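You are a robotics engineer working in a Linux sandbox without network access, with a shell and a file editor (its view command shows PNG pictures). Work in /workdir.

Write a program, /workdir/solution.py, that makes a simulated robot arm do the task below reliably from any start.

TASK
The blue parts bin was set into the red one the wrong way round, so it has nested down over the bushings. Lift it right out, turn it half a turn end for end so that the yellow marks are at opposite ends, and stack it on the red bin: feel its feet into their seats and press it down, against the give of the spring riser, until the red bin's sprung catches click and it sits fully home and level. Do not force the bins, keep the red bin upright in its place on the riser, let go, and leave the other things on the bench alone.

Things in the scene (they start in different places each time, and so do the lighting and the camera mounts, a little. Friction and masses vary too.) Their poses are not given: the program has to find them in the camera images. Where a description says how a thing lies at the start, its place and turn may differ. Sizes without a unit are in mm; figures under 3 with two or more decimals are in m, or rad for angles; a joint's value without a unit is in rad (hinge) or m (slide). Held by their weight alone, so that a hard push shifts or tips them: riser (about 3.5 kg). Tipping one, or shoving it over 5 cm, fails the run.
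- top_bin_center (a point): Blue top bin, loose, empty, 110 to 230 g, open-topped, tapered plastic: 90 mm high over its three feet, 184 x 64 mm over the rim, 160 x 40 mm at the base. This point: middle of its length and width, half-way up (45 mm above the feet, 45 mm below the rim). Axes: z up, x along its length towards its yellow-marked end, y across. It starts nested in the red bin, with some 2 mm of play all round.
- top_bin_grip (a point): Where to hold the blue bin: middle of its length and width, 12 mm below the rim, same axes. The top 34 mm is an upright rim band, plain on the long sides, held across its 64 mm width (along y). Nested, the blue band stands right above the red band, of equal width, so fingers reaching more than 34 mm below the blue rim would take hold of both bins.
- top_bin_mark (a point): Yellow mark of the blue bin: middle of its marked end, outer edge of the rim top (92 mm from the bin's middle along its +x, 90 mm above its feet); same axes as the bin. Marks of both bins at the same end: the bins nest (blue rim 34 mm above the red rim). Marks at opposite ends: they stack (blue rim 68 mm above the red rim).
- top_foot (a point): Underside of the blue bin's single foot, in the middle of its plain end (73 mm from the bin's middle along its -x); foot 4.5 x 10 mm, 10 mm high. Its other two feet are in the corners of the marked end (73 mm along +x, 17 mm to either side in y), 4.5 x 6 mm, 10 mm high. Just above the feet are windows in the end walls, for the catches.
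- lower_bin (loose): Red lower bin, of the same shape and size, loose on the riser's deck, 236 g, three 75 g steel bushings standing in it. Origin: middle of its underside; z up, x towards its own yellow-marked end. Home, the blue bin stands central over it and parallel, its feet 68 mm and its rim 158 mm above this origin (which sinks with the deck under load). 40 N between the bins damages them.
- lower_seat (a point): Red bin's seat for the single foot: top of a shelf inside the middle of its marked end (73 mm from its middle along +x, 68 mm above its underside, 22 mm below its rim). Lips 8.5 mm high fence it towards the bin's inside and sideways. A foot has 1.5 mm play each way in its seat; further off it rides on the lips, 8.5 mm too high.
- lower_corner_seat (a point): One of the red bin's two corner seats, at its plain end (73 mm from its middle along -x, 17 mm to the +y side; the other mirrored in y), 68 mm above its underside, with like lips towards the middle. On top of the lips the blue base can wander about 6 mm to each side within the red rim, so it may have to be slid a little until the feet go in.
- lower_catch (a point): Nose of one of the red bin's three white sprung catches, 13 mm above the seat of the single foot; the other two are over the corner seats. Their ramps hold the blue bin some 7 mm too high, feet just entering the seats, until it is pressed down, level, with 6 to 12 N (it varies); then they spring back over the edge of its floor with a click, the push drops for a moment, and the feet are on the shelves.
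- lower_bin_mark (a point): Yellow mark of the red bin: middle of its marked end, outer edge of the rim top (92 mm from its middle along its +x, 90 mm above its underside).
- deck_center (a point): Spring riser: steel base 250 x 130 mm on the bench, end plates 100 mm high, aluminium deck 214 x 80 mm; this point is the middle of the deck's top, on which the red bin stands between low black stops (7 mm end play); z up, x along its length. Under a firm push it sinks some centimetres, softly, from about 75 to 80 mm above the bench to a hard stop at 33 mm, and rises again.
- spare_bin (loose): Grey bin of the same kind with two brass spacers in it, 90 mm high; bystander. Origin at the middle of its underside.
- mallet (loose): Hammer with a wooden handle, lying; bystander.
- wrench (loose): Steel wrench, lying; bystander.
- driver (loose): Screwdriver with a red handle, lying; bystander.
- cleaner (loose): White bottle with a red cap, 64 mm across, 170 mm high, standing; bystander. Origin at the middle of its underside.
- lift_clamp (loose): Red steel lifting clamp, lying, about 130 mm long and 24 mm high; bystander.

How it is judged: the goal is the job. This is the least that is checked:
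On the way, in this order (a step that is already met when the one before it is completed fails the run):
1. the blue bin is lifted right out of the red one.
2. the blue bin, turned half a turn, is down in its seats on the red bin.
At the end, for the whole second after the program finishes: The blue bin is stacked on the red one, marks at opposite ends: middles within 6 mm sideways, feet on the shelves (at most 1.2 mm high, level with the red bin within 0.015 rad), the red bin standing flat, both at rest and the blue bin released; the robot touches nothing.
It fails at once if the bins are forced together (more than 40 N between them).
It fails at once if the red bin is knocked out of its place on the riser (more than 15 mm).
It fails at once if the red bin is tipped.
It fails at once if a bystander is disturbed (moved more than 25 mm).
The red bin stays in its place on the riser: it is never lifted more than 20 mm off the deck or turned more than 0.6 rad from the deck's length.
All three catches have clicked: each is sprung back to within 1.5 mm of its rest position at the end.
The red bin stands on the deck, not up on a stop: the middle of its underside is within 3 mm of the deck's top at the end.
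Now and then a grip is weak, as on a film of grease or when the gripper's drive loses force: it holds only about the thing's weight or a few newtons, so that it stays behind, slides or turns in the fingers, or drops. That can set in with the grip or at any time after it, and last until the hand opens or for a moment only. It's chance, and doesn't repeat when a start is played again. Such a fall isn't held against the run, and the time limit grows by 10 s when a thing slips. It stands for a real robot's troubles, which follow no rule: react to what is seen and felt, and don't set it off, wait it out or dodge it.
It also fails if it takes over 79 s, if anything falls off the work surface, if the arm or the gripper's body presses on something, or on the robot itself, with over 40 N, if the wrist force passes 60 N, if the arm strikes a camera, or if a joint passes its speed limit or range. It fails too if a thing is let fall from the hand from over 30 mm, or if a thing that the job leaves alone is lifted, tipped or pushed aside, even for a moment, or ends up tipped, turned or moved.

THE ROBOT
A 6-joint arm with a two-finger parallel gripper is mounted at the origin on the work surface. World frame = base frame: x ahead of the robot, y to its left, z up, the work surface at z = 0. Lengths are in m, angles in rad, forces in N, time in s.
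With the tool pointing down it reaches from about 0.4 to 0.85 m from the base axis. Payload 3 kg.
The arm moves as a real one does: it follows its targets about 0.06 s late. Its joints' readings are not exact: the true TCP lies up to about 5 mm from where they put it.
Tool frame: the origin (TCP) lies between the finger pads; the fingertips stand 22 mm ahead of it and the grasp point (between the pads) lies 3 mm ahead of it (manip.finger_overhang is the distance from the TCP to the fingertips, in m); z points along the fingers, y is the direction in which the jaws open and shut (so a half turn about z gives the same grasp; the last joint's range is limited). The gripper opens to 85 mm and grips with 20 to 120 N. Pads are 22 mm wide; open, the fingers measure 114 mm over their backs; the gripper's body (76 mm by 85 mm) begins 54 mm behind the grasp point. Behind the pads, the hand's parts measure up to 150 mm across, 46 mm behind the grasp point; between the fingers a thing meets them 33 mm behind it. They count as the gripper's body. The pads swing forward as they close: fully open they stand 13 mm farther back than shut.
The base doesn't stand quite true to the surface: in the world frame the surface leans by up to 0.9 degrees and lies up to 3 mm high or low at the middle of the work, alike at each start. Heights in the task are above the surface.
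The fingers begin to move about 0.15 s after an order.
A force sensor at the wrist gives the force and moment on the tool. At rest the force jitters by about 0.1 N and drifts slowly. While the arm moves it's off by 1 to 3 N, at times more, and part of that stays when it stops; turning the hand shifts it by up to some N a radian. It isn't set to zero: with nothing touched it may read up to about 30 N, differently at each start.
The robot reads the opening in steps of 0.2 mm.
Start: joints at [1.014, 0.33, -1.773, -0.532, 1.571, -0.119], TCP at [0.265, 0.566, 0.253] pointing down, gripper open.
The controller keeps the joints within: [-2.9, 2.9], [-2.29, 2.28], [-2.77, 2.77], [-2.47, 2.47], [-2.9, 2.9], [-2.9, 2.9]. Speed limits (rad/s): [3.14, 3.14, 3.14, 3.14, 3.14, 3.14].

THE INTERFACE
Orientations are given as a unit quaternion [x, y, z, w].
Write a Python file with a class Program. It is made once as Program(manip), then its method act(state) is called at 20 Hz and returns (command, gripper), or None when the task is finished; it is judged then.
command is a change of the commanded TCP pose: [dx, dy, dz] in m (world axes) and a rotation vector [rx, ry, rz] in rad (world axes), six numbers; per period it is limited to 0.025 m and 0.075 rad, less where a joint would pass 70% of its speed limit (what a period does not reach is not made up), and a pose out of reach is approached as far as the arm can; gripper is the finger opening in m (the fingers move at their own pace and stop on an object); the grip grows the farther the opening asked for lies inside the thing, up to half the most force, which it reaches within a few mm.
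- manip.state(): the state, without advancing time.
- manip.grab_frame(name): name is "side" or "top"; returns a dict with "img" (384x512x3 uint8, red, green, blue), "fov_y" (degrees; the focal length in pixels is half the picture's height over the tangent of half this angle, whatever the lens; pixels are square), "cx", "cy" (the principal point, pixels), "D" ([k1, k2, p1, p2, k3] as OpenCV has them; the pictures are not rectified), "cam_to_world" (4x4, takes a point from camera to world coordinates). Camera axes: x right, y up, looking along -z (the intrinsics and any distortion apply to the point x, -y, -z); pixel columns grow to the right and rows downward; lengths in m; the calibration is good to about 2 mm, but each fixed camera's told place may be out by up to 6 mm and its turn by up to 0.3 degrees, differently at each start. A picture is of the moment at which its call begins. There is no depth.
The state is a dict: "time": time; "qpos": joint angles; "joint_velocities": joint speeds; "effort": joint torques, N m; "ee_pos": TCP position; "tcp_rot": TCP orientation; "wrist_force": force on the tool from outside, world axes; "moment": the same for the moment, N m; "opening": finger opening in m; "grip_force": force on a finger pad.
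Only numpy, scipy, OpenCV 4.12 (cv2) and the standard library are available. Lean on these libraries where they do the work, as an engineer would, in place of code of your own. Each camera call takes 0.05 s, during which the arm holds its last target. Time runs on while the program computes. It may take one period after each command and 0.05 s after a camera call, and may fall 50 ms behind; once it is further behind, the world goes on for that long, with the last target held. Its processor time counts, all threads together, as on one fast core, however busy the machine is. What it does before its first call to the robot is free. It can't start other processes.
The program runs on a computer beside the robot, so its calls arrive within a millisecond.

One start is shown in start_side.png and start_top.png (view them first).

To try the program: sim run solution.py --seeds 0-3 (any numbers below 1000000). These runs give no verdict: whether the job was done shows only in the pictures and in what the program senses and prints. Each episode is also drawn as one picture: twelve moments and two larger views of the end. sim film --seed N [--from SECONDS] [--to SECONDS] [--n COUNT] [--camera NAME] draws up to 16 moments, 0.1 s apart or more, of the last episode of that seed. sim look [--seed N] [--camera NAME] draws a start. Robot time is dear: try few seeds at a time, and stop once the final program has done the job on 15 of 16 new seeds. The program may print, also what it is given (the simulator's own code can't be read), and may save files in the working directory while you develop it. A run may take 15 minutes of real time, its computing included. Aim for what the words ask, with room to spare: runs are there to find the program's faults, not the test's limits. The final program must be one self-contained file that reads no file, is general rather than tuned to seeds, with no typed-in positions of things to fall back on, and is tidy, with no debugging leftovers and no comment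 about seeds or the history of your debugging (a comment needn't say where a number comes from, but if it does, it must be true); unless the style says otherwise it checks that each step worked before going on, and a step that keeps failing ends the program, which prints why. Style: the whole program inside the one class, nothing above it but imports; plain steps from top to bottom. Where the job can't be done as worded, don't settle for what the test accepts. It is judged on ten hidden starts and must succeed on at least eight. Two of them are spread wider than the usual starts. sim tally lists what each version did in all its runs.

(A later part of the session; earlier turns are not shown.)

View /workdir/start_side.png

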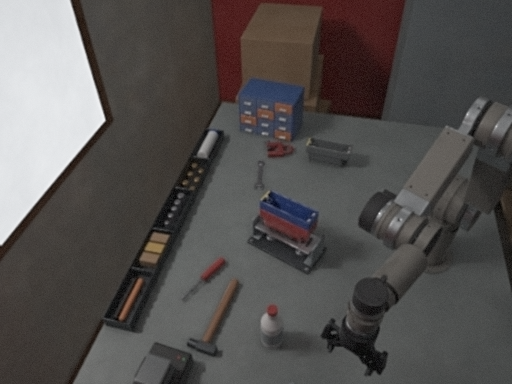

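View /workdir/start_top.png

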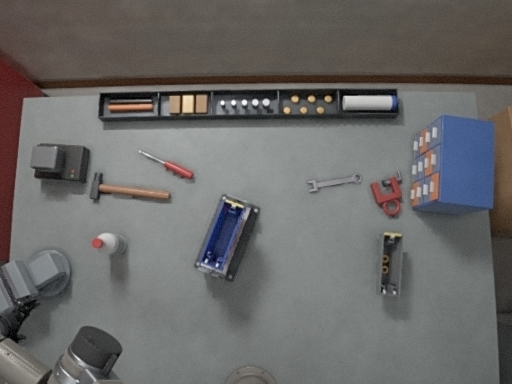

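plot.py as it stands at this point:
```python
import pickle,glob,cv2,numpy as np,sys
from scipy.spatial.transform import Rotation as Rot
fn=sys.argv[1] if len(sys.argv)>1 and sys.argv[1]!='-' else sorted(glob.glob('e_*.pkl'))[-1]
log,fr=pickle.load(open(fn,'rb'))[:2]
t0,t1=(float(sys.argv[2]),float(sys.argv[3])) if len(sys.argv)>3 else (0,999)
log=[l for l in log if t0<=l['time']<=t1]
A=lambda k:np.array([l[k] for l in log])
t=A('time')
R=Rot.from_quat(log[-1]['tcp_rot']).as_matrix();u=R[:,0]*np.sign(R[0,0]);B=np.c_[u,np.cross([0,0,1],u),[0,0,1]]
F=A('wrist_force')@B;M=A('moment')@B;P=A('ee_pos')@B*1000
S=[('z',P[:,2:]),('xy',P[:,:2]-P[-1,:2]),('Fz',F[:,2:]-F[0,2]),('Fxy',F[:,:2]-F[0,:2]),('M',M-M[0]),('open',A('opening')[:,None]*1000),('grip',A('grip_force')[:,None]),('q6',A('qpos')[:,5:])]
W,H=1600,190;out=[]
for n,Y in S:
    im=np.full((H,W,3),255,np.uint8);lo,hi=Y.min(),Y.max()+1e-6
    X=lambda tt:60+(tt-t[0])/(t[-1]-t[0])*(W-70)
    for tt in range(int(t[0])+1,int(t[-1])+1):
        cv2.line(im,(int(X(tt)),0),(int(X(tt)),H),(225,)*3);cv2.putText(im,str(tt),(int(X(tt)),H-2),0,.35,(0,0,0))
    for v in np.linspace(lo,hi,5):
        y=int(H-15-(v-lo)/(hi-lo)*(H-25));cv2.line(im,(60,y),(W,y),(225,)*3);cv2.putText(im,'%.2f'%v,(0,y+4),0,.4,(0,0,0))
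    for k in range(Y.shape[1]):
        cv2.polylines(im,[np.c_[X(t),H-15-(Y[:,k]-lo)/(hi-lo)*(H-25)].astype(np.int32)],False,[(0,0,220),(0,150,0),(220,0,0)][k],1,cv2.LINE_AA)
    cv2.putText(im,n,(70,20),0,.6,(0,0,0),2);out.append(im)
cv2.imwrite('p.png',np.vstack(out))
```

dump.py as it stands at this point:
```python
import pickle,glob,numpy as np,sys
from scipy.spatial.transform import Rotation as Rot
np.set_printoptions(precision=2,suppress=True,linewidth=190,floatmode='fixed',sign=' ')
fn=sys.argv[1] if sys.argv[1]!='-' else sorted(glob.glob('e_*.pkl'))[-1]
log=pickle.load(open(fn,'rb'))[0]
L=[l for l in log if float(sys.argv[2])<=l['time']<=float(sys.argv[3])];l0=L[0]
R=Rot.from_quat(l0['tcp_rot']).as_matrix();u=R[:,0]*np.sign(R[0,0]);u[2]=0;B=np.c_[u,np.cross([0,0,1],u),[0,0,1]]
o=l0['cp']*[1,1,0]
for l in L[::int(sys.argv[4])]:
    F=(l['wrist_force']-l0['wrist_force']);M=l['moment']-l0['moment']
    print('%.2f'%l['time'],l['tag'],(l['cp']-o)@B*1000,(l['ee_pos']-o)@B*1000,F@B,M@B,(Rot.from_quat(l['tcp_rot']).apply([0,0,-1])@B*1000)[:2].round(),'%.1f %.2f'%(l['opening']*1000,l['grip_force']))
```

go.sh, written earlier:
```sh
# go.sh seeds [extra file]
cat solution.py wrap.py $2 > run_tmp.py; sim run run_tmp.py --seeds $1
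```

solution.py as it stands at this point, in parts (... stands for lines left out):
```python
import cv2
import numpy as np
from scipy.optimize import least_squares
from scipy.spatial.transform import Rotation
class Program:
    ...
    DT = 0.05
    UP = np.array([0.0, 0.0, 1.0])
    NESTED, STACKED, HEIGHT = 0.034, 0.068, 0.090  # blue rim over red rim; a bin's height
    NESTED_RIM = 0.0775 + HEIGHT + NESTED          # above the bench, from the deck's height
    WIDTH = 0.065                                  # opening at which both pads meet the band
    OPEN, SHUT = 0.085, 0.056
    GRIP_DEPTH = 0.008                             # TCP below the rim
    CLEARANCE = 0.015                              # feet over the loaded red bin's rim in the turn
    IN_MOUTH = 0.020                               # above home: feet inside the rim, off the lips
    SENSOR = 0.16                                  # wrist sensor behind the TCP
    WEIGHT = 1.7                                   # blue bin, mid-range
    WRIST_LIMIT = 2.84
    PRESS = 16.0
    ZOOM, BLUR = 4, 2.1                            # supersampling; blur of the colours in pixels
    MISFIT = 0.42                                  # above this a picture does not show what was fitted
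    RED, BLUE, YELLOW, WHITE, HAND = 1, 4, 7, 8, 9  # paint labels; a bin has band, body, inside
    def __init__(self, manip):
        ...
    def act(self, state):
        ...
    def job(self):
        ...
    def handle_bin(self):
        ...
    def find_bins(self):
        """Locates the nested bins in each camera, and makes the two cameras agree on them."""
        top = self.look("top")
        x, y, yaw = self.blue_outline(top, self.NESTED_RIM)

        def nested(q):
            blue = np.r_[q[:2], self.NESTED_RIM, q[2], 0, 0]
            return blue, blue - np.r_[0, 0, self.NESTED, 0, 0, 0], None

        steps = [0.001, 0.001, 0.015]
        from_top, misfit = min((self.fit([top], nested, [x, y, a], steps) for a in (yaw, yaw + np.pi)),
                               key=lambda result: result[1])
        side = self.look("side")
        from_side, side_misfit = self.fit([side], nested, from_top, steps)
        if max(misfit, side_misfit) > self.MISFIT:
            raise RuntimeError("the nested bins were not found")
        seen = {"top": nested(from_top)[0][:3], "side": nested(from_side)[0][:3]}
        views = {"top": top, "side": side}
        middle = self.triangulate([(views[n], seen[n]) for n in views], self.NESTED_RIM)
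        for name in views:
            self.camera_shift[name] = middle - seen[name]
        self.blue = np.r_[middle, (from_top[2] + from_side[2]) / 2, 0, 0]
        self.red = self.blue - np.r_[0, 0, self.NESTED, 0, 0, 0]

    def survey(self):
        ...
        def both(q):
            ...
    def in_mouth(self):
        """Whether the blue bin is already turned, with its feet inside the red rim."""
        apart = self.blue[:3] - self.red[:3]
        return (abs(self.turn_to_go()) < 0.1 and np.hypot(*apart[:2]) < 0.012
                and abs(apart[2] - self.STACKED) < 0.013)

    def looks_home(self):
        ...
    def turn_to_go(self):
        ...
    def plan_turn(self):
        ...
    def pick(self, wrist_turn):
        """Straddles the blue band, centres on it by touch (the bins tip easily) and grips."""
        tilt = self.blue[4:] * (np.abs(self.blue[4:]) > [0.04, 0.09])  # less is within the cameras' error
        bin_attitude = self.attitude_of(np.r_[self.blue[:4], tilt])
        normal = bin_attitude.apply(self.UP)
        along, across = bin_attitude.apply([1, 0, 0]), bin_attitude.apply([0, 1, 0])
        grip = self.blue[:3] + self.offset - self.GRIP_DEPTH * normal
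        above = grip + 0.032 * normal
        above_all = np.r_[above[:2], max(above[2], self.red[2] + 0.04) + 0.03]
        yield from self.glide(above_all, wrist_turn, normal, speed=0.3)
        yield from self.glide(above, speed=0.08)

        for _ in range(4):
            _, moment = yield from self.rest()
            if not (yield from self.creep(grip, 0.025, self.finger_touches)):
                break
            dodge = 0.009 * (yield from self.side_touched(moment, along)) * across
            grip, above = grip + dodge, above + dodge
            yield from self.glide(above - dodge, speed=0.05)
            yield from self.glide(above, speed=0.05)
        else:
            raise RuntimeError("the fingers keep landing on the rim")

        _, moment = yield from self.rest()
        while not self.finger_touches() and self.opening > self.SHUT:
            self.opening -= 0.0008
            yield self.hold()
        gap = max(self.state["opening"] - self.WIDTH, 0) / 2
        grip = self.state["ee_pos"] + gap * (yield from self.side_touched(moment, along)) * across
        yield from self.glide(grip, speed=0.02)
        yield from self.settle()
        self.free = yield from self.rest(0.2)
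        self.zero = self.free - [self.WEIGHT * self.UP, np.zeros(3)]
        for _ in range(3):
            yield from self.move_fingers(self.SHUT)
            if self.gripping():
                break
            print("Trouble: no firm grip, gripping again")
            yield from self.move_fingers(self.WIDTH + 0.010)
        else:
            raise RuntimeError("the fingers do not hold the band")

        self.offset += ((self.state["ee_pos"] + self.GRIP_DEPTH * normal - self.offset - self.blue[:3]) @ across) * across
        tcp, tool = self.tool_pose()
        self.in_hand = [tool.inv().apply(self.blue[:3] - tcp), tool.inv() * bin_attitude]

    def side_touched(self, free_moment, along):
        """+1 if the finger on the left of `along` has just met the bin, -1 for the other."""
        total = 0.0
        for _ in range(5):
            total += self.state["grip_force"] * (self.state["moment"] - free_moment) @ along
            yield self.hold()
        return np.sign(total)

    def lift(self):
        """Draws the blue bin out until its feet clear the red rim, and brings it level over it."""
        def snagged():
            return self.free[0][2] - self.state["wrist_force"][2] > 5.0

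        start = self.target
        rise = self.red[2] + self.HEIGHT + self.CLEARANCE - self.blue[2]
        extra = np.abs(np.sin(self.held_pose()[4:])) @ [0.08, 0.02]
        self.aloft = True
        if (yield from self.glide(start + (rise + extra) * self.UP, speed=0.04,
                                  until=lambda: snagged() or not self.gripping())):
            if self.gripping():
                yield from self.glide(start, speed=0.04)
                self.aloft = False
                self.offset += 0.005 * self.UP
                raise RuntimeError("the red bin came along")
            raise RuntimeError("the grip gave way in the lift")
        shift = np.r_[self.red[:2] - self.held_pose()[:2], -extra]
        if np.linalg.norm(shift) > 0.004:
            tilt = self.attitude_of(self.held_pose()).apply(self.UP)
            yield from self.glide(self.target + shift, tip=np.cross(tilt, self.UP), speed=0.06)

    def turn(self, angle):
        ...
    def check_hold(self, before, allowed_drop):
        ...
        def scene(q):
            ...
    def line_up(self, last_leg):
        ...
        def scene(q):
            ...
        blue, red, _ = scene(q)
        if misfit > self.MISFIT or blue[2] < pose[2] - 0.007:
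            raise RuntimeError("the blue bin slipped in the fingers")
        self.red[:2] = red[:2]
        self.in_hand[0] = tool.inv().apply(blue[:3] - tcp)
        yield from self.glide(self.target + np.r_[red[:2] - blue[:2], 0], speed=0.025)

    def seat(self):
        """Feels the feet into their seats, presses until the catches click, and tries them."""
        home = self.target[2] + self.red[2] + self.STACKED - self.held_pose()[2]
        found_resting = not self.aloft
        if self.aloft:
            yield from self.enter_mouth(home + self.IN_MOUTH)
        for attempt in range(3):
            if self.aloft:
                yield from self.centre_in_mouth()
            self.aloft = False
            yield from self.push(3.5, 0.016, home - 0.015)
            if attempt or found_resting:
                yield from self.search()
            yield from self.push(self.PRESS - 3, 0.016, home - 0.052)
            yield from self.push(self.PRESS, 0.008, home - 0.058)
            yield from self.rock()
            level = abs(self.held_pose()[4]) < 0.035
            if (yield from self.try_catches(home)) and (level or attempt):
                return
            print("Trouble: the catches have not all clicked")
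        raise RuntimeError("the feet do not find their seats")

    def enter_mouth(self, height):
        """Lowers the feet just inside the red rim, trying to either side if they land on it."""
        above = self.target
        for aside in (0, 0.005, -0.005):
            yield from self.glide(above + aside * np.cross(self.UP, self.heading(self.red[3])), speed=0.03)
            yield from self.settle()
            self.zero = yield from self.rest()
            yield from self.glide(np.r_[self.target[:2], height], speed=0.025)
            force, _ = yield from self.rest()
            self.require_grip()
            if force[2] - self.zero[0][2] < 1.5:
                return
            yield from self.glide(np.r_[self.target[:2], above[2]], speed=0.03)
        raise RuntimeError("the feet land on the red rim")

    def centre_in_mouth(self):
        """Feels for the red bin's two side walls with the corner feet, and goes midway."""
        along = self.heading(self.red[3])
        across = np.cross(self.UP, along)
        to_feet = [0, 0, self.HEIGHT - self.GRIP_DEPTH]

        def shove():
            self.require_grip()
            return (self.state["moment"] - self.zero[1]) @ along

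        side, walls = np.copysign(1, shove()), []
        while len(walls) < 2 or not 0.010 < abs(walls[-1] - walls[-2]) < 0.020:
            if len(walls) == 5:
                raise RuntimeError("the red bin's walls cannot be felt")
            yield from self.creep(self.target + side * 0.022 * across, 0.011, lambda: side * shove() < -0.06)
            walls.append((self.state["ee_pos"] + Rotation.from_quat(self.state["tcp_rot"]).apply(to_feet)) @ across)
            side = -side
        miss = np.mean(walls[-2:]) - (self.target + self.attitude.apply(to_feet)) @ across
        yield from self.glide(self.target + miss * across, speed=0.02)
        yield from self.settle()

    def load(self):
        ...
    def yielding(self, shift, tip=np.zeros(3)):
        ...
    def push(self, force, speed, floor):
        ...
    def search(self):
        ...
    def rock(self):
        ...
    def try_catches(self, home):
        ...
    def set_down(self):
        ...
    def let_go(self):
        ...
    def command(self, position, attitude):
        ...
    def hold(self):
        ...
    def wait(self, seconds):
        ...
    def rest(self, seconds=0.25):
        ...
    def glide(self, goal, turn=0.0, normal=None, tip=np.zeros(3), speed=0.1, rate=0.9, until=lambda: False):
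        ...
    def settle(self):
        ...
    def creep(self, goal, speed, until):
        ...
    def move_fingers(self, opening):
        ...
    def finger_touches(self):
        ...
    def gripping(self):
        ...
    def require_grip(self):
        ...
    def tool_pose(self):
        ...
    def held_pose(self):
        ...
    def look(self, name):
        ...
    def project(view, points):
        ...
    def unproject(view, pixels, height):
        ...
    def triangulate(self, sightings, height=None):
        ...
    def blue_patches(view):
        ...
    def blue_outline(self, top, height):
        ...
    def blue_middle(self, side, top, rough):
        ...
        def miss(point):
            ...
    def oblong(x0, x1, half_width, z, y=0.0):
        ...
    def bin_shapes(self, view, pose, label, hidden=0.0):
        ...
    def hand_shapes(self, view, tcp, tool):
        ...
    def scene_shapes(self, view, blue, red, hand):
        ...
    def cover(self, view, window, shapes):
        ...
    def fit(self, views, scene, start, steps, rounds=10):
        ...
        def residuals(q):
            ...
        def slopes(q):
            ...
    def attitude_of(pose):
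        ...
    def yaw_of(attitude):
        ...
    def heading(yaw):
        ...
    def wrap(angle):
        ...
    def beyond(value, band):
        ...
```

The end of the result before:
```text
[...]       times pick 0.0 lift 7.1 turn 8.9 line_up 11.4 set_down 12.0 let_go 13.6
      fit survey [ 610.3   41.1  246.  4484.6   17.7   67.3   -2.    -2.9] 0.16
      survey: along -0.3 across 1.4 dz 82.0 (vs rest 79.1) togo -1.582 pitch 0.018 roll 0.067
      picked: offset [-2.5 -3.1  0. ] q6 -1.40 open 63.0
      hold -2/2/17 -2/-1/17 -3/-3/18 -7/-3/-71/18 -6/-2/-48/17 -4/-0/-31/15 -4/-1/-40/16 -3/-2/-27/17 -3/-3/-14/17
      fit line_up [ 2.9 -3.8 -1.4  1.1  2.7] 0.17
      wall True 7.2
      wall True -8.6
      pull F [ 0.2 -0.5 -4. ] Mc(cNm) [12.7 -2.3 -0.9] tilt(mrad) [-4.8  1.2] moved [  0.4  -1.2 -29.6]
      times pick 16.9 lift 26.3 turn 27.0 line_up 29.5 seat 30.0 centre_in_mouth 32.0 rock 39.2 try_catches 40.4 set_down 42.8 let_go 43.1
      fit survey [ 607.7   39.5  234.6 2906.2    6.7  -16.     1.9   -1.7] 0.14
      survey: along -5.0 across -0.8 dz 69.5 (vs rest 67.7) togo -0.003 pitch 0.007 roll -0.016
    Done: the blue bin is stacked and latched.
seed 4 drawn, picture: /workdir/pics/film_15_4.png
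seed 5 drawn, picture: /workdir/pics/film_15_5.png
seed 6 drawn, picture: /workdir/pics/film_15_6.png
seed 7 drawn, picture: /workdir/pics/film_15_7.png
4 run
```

```bash
cd /workdir; ls -t e_*.pkl | head -4; for f in $(ls -t e_*.pkl | head -4); do python3 -c "
import pickle;l=pickle.load(open('$f','rb'))[0];print('$f',l[-1]['time'])"; done; f=$(for f in $(ls -t e_*.pkl | head -4); do python3 -c "
import pickle;l=pickle.load(open('$f','rb'))[0]
if l[-1]['time']>70:print('$f')"; done); python3 plot.py $f 56 80; python3 dump.py $f 68 78 4
```

View /workdir/p.png

```text
e_1799215483206.pkl
e_1799215453002.pkl
e_1799215452751.pkl
e_1799215451278.pkl
e_1799215483206.pkl 77.55
e_1799215453002.pkl 46.1417
e_1799215452751.pkl 46.675
e_1799215451278.pkl 46.525
68.00 pick [   0.00    0.00  232.07] [ -0.09   0.32 232.45] [ 0.00  0.00  0.00] [ 0.00  0.00  0.00] [49.00 -1.00] 77.8 0.00
68.20 pick [   0.00    0.00  232.07] [ -0.09   0.32 232.45] [-0.10 -0.19 -0.13] [-0.01  0.01  0.00] [49.00 -1.00] 74.6 0.00
68.40 pick [   0.00    0.00  232.07] [ -0.09   0.32 232.45] [-0.21 -0.18  0.02] [-0.01  0.01  0.02] [49.00 -1.00] 71.5 0.00
68.60 pick [   0.00    0.00  232.07] [ -0.09   0.32 232.45] [ 0.10 -0.22  0.06] [-0.01  0.01  0.00] [49.00 -1.00] 68.2 0.00
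68.80 pick [   0.00    0.00  232.07] [ -0.08   0.31 232.46] [-0.20 -0.66  0.32] [-0.08  0.01  0.00] [49.00 -1.00] 65.0 0.15
69.00 pick [   0.00    0.00  232.07] [ -0.08   0.32 232.46] [-0.32 -0.19  0.58] [-0.02  0.02  0.00] [49.00 -1.00] 63.4 45.63
69.20 pick [ -0.08   0.31 232.46] [ -0.08   0.22 232.46] [-0.28 -1.60  0.58] [-0.30  0.06 -0.03] [49.00 -0.00] 63.4 41.20
69.40 pick [ -0.08   0.31 232.46] [ -0.19   0.74 232.45] [-0.02 -0.99  0.32] [-0.29 -0.02 -0.04] [49.00 -0.00] 63.5 28.07
69.60 pick [ -0.08   0.31 232.46] [ -0.19   0.74 232.45] [-0.08 -0.86  0.31] [-0.28 -0.01 -0.04] [49.00 -0.00] 63.5 27.89
69.80 pick [ -0.08   0.31 232.46] [ -0.20   0.74 232.45] [-0.05 -1.01  0.29] [-0.27 -0.03 -0.03] [49.00 -0.00] 63.5 27.89
70.00 seat [ -0.08   0.31 231.66] [ -0.19   0.74 232.45] [-0.06 -0.95  0.28] [-0.28 -0.01 -0.04] [49.00 -0.00] 63.5 27.89
70.20 seat [ -0.09   0.30 228.46] [   0.06    0.56  232.69] [-1.10 -1.52 -1.22] [-0.23  0.14 -0.04] [ 48.00   1.00] 63.5 27.86
70.40 search [   0.07    0.41  227.77] [   0.36    0.58  229.92] [ 0.96 -1.27  2.42] [-0.29 -0.11 -0.04] [ 46.00   1.00] 63.5 27.89
70.60 search [ -0.16   0.70 227.82] [   0.22    0.57  228.98] [ 0.82 -1.07  2.14] [-0.25 -0.20 -0.01] [ 48.00   1.00] 63.5 27.88
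70.80 search [ -0.83   0.61 228.01] [ -0.36   0.52 228.21] [ 1.19 -0.83  2.91] [-0.16 -0.22 -0.03] [ 49.00   1.00] 63.5 27.91
71.00 search [ -1.13  -0.07 228.11] [ -1.24   0.44 227.13] [ 1.33  0.03  2.15] [-0.10 -0.25 -0.03] [ 51.00   1.00] 63.5 27.90
71.20 search [ -0.35  -0.77 228.16] [ -1.45   0.43 226.88] [ 0.43 -0.24  2.10] [-0.03 -0.00  0.12] [ 52.00   1.00] 63.5 27.89
71.40 search [  1.12  -0.63 228.04] [ -1.45   0.44 226.88] [-0.07 -0.05  1.89] [ 0.01  0.02  0.13] [ 52.00   1.00] 63.5 27.87
71.60 search [   1.92    0.55  227.45] [   0.13    0.58  228.52] [-1.57  0.10  1.28] [-0.09  0.25 -0.04] [ 48.00   1.00] 63.5 27.63
71.80 search [   0.93    1.89  227.30] [   1.35    0.69  228.23] [-1.40 -0.35  1.93] [-0.17  0.12 -0.11] [ 48.00   1.00] 63.5 27.89
72.00 search [ -1.37   2.04 227.36] [   1.35    0.69  228.22] [-0.75 -0.40  2.09] [-0.11  0.05 -0.10] [ 48.00   1.00] 63.5 27.88
72.20 search [ -3.04   0.55 227.37] [ -0.96   1.14 226.72] [ 0.61 -0.39  1.63] [-0.02 -0.22  0.05] [ 50.00   1.00] 63.5 28.07
72.40 search [ -2.28  -1.52 226.97] [ -2.94   0.96 227.07] [-0.16 -0.19  0.79] [ 0.01  0.00  0.09] [ 50.00   1.00] 63.5 27.89
72.60 search [  0.68  -2.31 226.65] [ -2.88   0.97 227.18] [-0.30  0.39  1.62] [ 0.00  0.05  0.08] [ 49.00   1.00] 63.5 27.88
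72.80 search [  3.47  -0.81 226.16] [  0.70  -0.10 228.22] [-1.75  0.03  1.06] [-0.03  0.28  0.01] [46.00 -1.00] 63.5 27.78
73.00 search [   3.28    1.90  225.87] [   4.10    0.17  227.58] [-0.39 -0.78  1.80] [-0.15  0.15 -0.08] [45.00 -1.00] 63.5 27.95
73.20 search [   0.12    3.29  225.59] [   4.22    0.23  227.43] [-0.17 -0.63  1.12] [-0.12  0.01 -0.11] [45.00 -1.00] 63.5 27.93
73.40 search [ -3.23   2.16 224.78] [ -0.66   2.07 223.73] [ 2.54  0.09 -0.90] [ 0.01 -0.40 -0.00] [54.00 -0.00] 63.0 70.36
73.60 search [ -3.60  -0.47 223.98] [ -3.82   1.91 224.12] [ 4.29  0.01  0.36] [-0.15 -1.01  0.03] [51.00 -1.00] 63.0 70.39
73.80 search [ -0.90  -1.42 223.60] [ -3.87   1.90 224.40] [ 3.94 -0.70  1.78] [-0.21 -0.85  0.12] [49.00 -1.00] 63.0 70.41
74.00 search [  0.60  -0.44 223.17] [ -2.17   1.01 224.60] [-1.51 -0.89  0.78] [-0.21  0.26  0.10] [48.00 -1.00] 63.0 70.37
74.20 search [ -0.10   0.30 222.92] [ -0.43   0.63 223.77] [-0.59 -0.67  2.00] [-0.22  0.04 -0.07] [ 48.00   1.00] 63.0 70.41
74.40 search [ -0.25   0.25 219.73] [   0.27    0.70  222.95] [-2.51 -0.96  1.56] [-0.17  0.50  0.01] [ 47.00   0.00] 63.0 70.55
74.60 search [ -0.23   0.24 216.52] [   1.83    0.86  221.48] [-1.04 -0.85  3.75] [-0.04  0.29  0.02] [43.00 -0.00] 63.0 70.66
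74.80 search [ -0.43   0.29 213.34] [   0.92    0.77  217.20] [ 1.90 -0.07  6.13] [ 0.01 -0.96  0.01] [43.00 -0.00] 63.0 70.86
75.00 search [ -0.62   0.42 210.15] [   0.49    0.74  213.62] [-1.84  0.37  6.00] [ 0.06 -0.55  0.03] [41.00 -0.00] 63.0 71.00
75.20 search [ -0.97   0.46 206.96] [   0.28    0.71  210.58] [-1.28 -0.71  7.06] [ 0.03 -0.47  0.00] [37.00 -1.00] 63.0 71.01
75.40 search [ -1.30   0.47 203.78] [   0.10    0.70  207.60] [-0.02 -0.52  8.63] [-0.01 -0.47 -0.03] [32.00 -1.00] 63.0 71.11
75.60 search [ -1.54   0.48 200.58] [ -0.05   0.68 204.62] [ 1.14 -0.01 10.20] [-0.04 -0.45 -0.05] [28.00 -1.00] 63.0 71.29
75.80 search [ -1.50   0.50 197.38] [ -0.02   0.68 201.53] [ 0.34 -0.78 10.75] [-0.08 -0.20 -0.04] [26.00 -2.00] 63.0 71.44
76.00 search [ -1.57   0.50 195.39] [ -0.03   0.68 198.72] [ 0.13 -0.11 11.47] [-0.04 -0.19 -0.04] [26.00 -2.00] 63.0 71.54
76.20 search [ -1.57   0.50 193.79] [ -0.03   0.68 197.19] [ 0.60 -0.13 11.60] [-0.06 -0.11 -0.06] [25.00 -2.00] 63.0 71.53
76.40 search [ -1.59   0.50 192.19] [ -0.00   0.68 195.64] [-0.27 -0.19 12.72] [-0.08 -0.03 -0.05] [25.00 -2.00] 63.0 71.58
76.60 search [ -1.61   0.50 190.59] [   0.00    0.68  194.09] [-0.55 -0.50 13.44] [-0.08  0.06 -0.04] [24.00 -2.00] 63.0 71.65
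76.80 search [ -1.65   0.52 188.99] [   0.02    0.69  192.54] [-0.95  0.07 13.92] [-0.06  0.13 -0.05] [24.00 -2.00] 63.0 71.72
77.00 search [ -1.70   0.56 187.39] [   0.01    0.69  191.01] [-1.01 -0.04 13.98] [-0.06  0.20 -0.05] [23.00 -2.00] 63.0 71.79
77.20 rock [ -1.75   0.28 186.19] [   0.01    0.69  189.47] [-1.32 -0.49 14.69] [-0.08  0.25 -0.07] [23.00 -2.00] 63.0 71.86
77.40 rock [ -1.81  -0.26 186.18] [ -0.07  -0.33 188.70] [  0.12   2.46  14.55] [ 0.72  0.03 -0.08] [23.00 -7.00] 63.0 72.12
```

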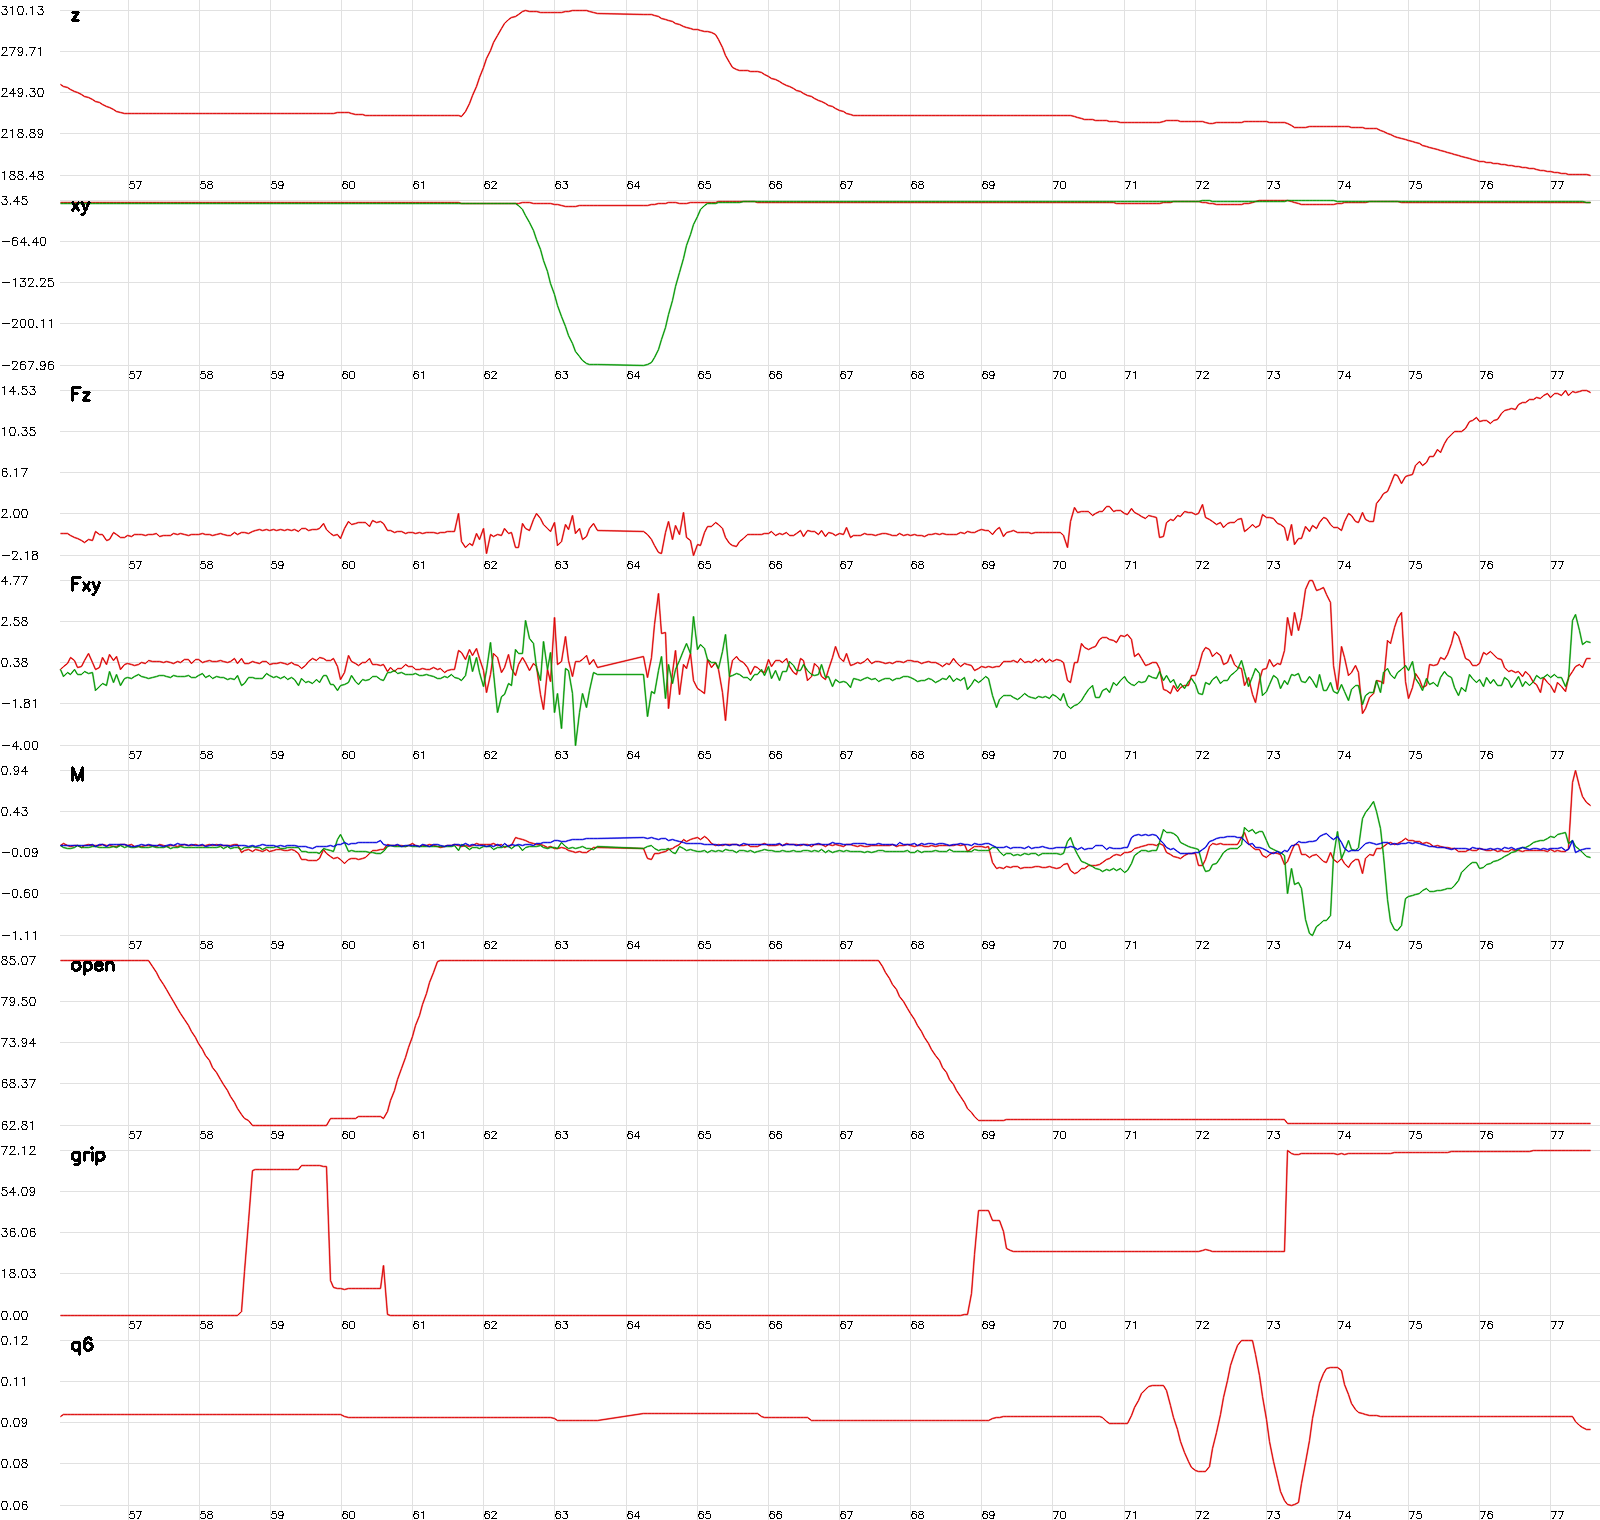

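```bash
cd /workdir; python3 - <<'E'
s=open('solution.py').read()
def rep(a,b):
    global s
    assert s.count(a)==1,a
    s=s.replace(a,b)
def between(a,b,new):
    global s
    i=s.index(a);j=s.index(b,i);s=s[:i]+new+s[j:]
between("        tilt = self.blue[4:] *","        normal = bin","        bin_attitude = self.attitude_of(np.r_[self.blue[:4], self.sure_tilt()])\n")
rep('''    def side_touched''','''    def sure_tilt(self):
        """The blue bin's pitch and roll, each only if it exceeds what the cameras may mistake."""
        crosswise = abs(np.sin(self.turn_to_go())) > 0.6
        doubt = [0.15, 0.15] if crosswise else [0.04, 0.2 if self.in_mouth() else 0.09]
        return self.blue[4:] * (np.abs(self.blue[4:]) > doubt)

    def side_touched''')
rep('''        apart = self.blue[:3] - self.red[:3]
        return (abs(self.turn_to_go()) < 0.1 and np.hypot(*apart[:2]) < 0.012
                and abs(apart[2] - self.STACKED) < 0.013)
''','''        apart = self.attitude_of(self.red).inv().apply(self.blue[:3] - self.red_seen[:3]) - self.STACKED * self.UP
        return abs(self.turn_to_go()) < 0.06 and np.all(np.abs(apart) < [0.010, 0.007, 0.013])
''')
rep('''"""Whether the blue bin is already turned, with its feet inside the red rim."""''','''"""Whether the blue bin is already turned and stands upright with its feet inside the red rim."""''')
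rep("        self.red = self.blue - np.r_[0, 0, self.NESTED, 0, 0, 0]\n","        self.red = self.blue - np.r_[0, 0, self.NESTED, 0, 0, 0]\n        self.red_seen = self.red.copy()\n")
rep("if np.linalg.norm(shift) > 0.004:","if np.linalg.norm(shift) > 0.003:")
between("    def seat(self","    def enter_mouth",'''    def seat(self):
        """Feels the feet into their seats, presses until the catches click, and tries them."""
        doubtful = not self.aloft and not self.looks_home()
        for attempt in range(3):
            home = self.target[2] + self.red[2] + self.STACKED - self.held_pose()[2]
            if self.aloft:
                yield from self.enter_mouth(home + self.IN_MOUTH)
                yield from self.centre_in_mouth()
            self.aloft = False
            yield from self.push(3.5, 0.016, home - 0.015)
            if attempt or doubtful:
                yield from self.search()
            yield from self.push(self.PRESS - 3, 0.016, home - 0.052)
            yield from self.push(self.PRESS, 0.008, home - 0.058)
            yield from self.rock()
            level = abs(self.held_pose()[4]) < 0.035
            if (yield from self.try_catches(home)) and (level or attempt):
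                return
            print("Trouble: the catches have not all clicked")
            if self.aloft:  # pressing has levelled the bin, however it hung before
                self.in_hand[1] = self.attitude.inv() * self.attitude_of(self.held_pose() * [1, 1, 1, 1, 0, 1])
                yield from self.creep(self.target + 0.012 * self.UP, 0.02, lambda: self.load()[0][2] < -3.6)
                yield from self.line_up(True)
        raise RuntimeError("the feet do not find their seats")

''')
between("        side, walls = np.copysign","        yield from self.glide(self.target + miss",'''        start, side, walls, miss = self.target, np.copysign(1, shove()), [], 0.0
        for _ in range(4):
            if not (yield from self.creep(start + side * 0.016 * across, 0.011, lambda: side * shove() < -0.06)):
                break
            feet = self.state["ee_pos"] + Rotation.from_quat(self.state["tcp_rot"]).apply(to_feet)
            walls.append((feet - start - self.attitude.apply(to_feet)) @ across)
            if len(walls) > 1 and 0.012 < abs(walls[-1] - walls[-2]) < 0.020:
                miss = np.mean(walls[-2:])
                break
            side = -side
''')
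rep("yield from self.glide(self.target + miss * across","yield from self.glide(start + miss * across")
rep('''with the corner feet, and goes midway."""''','''with the corner feet, and goes midway.

        If the two touches are not the mouth's width apart, it stays where the cameras put it.
        """''')
open('solution.py','w').write(s)
E
cat > slip.py <<'E'

_B3=Program
class Program(_B3):
    """test only: loosen the jaws once (and hide it from the program) when TRIG fires, until the hand opens"""
    weak=0
    def act(s,st):
        if s.weak==0 and s.state is not None and TRIG(s): s.weak=1; print('  >>> emulated slip at',st['time'],s.tag)
        if s.weak==1 and s.opening>0.066: s.weak=2
        if s.weak==1 and HIDE and st['opening']>0.06: st=dict(st,grip_force=65.,opening=.0628)
        return super().act(st)
    def hook(s,c):
        return (c[0],max(c[1],LOOSE) if s.state['time']<s.__dict__.setdefault('tw',s.state['time'])+1.0 or True else c[1]) if c is not None and s.weak==1 else c
def turned(s): return abs(s.wrap(s.held_pose()[3]-s.red[3]))
E
(cat slip.py; echo "LOOSE=.0655;HIDE=True;TRIG=lambda s:s.tag=='turn' and turned(s)>0.3") > x.py; sh go.sh 0 x.py; cp pics/$(ls -t pics | head -1) f1.png
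(cat slip.py; echo "LOOSE=.0655;HIDE=True;TRIG=lambda s:s.tag=='turn' and turned(s)>2.75") > x.py; sh go.sh 3 x.py; cp pics/$(ls -t pics | head -1) f2.png
```

```text
seed 0: ran (45.85 s, 1.3 s of it while the program computed)
  peaks (forces smoothed over 0.04 s; joint_speed as a share of its limit): {'wrist_N': 15.07, 'joint_speed': 0.41}
  printed:
      fit find_bins [ 593.7   59.3 5846.8] 0.08
      picked: offset [-2.5 -5.3  0. ] q6 0.39 open 62.8
      >>> emulated slip at 10.0667 turn
    Trouble: the blue bin slipped in the fingers
      times pick 0.0 lift 7.1 turn 8.9 set_down 10.5 let_go 11.4
      hold -1/-4/26/13 0/0/14/13 -1/0/7/13 -1/1/-5/13 -1/2/-18/12 -3/-15/-85/13
      fit survey [600.5  51.2 244.1 153.4  -2.3 -21.9  -3.3  -1.3] 0.12
      survey: along 5.2 across -2.4 dz 78.9 (vs rest 77.7) togo 2.551 pitch -0.002 roll -0.022
      picked: offset [-2.5 -4.9  0. ] q6 -0.20 open 63.5
      hold -1/-2/18/10 -1/0/13/10 -1/0/-1/11 -1/1/-22/11 -0/1/-30/11 -1/1/-34/13 -3/3/15 -6/3/20 -7/2/21 -4/3/19 -3/2/17 -3/1/15 -2/1/0/14
      fit line_up [ 3.3 -0.7 -1.1  2.6  7.2] 0.11
      wall True 5.8
      wall True -9.8
      pull F [ 0.1  0.3 -4.5] Mc(cNm) [-8.3 -7.1 -2.4] tilt(mrad) [-24.5  11.2] moved [  3.2  -1.8 -30.9]
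      times pick 14.6 lift 22.1 turn 23.0 line_up 27.0 seat 27.5 centre_in_mouth 28.9 rock 36.5 try_catches 37.8 set_down 40.0 let_go 40.4
      fit survey [ 597.1   55.2  234.  2704.2   -9.3  -40.2   -0.1   -3.9] 0.12
      survey: along -1.6 across -0.1 dz 71.5 (vs rest 67.6) togo 0.000 pitch -0.009 roll -0.040
    Done: the blue bin is stacked and latched.
seed 0 drawn, picture: /workdir/pics/film_16_0.png
1 run
seed 3: ran (20.78 s, 1.13 s of it while the program computed)
  peaks (forces smoothed over 0.04 s; joint_speed as a share of its limit): {'wrist_N': 3.55, 'joint_speed': 0.41}
  printed:
      fit find_bins [578.1 -25.6 429.7] 0.07
      picked: offset [-0.7  1.6  0. ] q6 -0.60 open 62.8
      >>> emulated slip at 13.95 turn
    Trouble: the blue bin slipped in the fingers
      times pick 0.0 lift 8.2 turn 10.1 set_down 14.4 let_go 15.2
      hold -1/-3/-57/20 -0/-0/-53/20 -0/-0/-53/18 -0/-0/-17/15 -1/-2/2/14 -2/0/55/14 -2/1/76/18 3/-2/19 4/-3/22 2/0/21 -5/1/24 -8/-2/24 -11/-2/-58/18 -11/-1/-12/16 -14/-19/-200/16
      fit survey [ 752.3 -209.5   83.3  146.8  364.2  647.9    0.1    2.3] 0.15
    Stopped: the bins are no longer upright
seed 3 drawn, picture: /workdir/pics/film_17_3.png
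1 run
```

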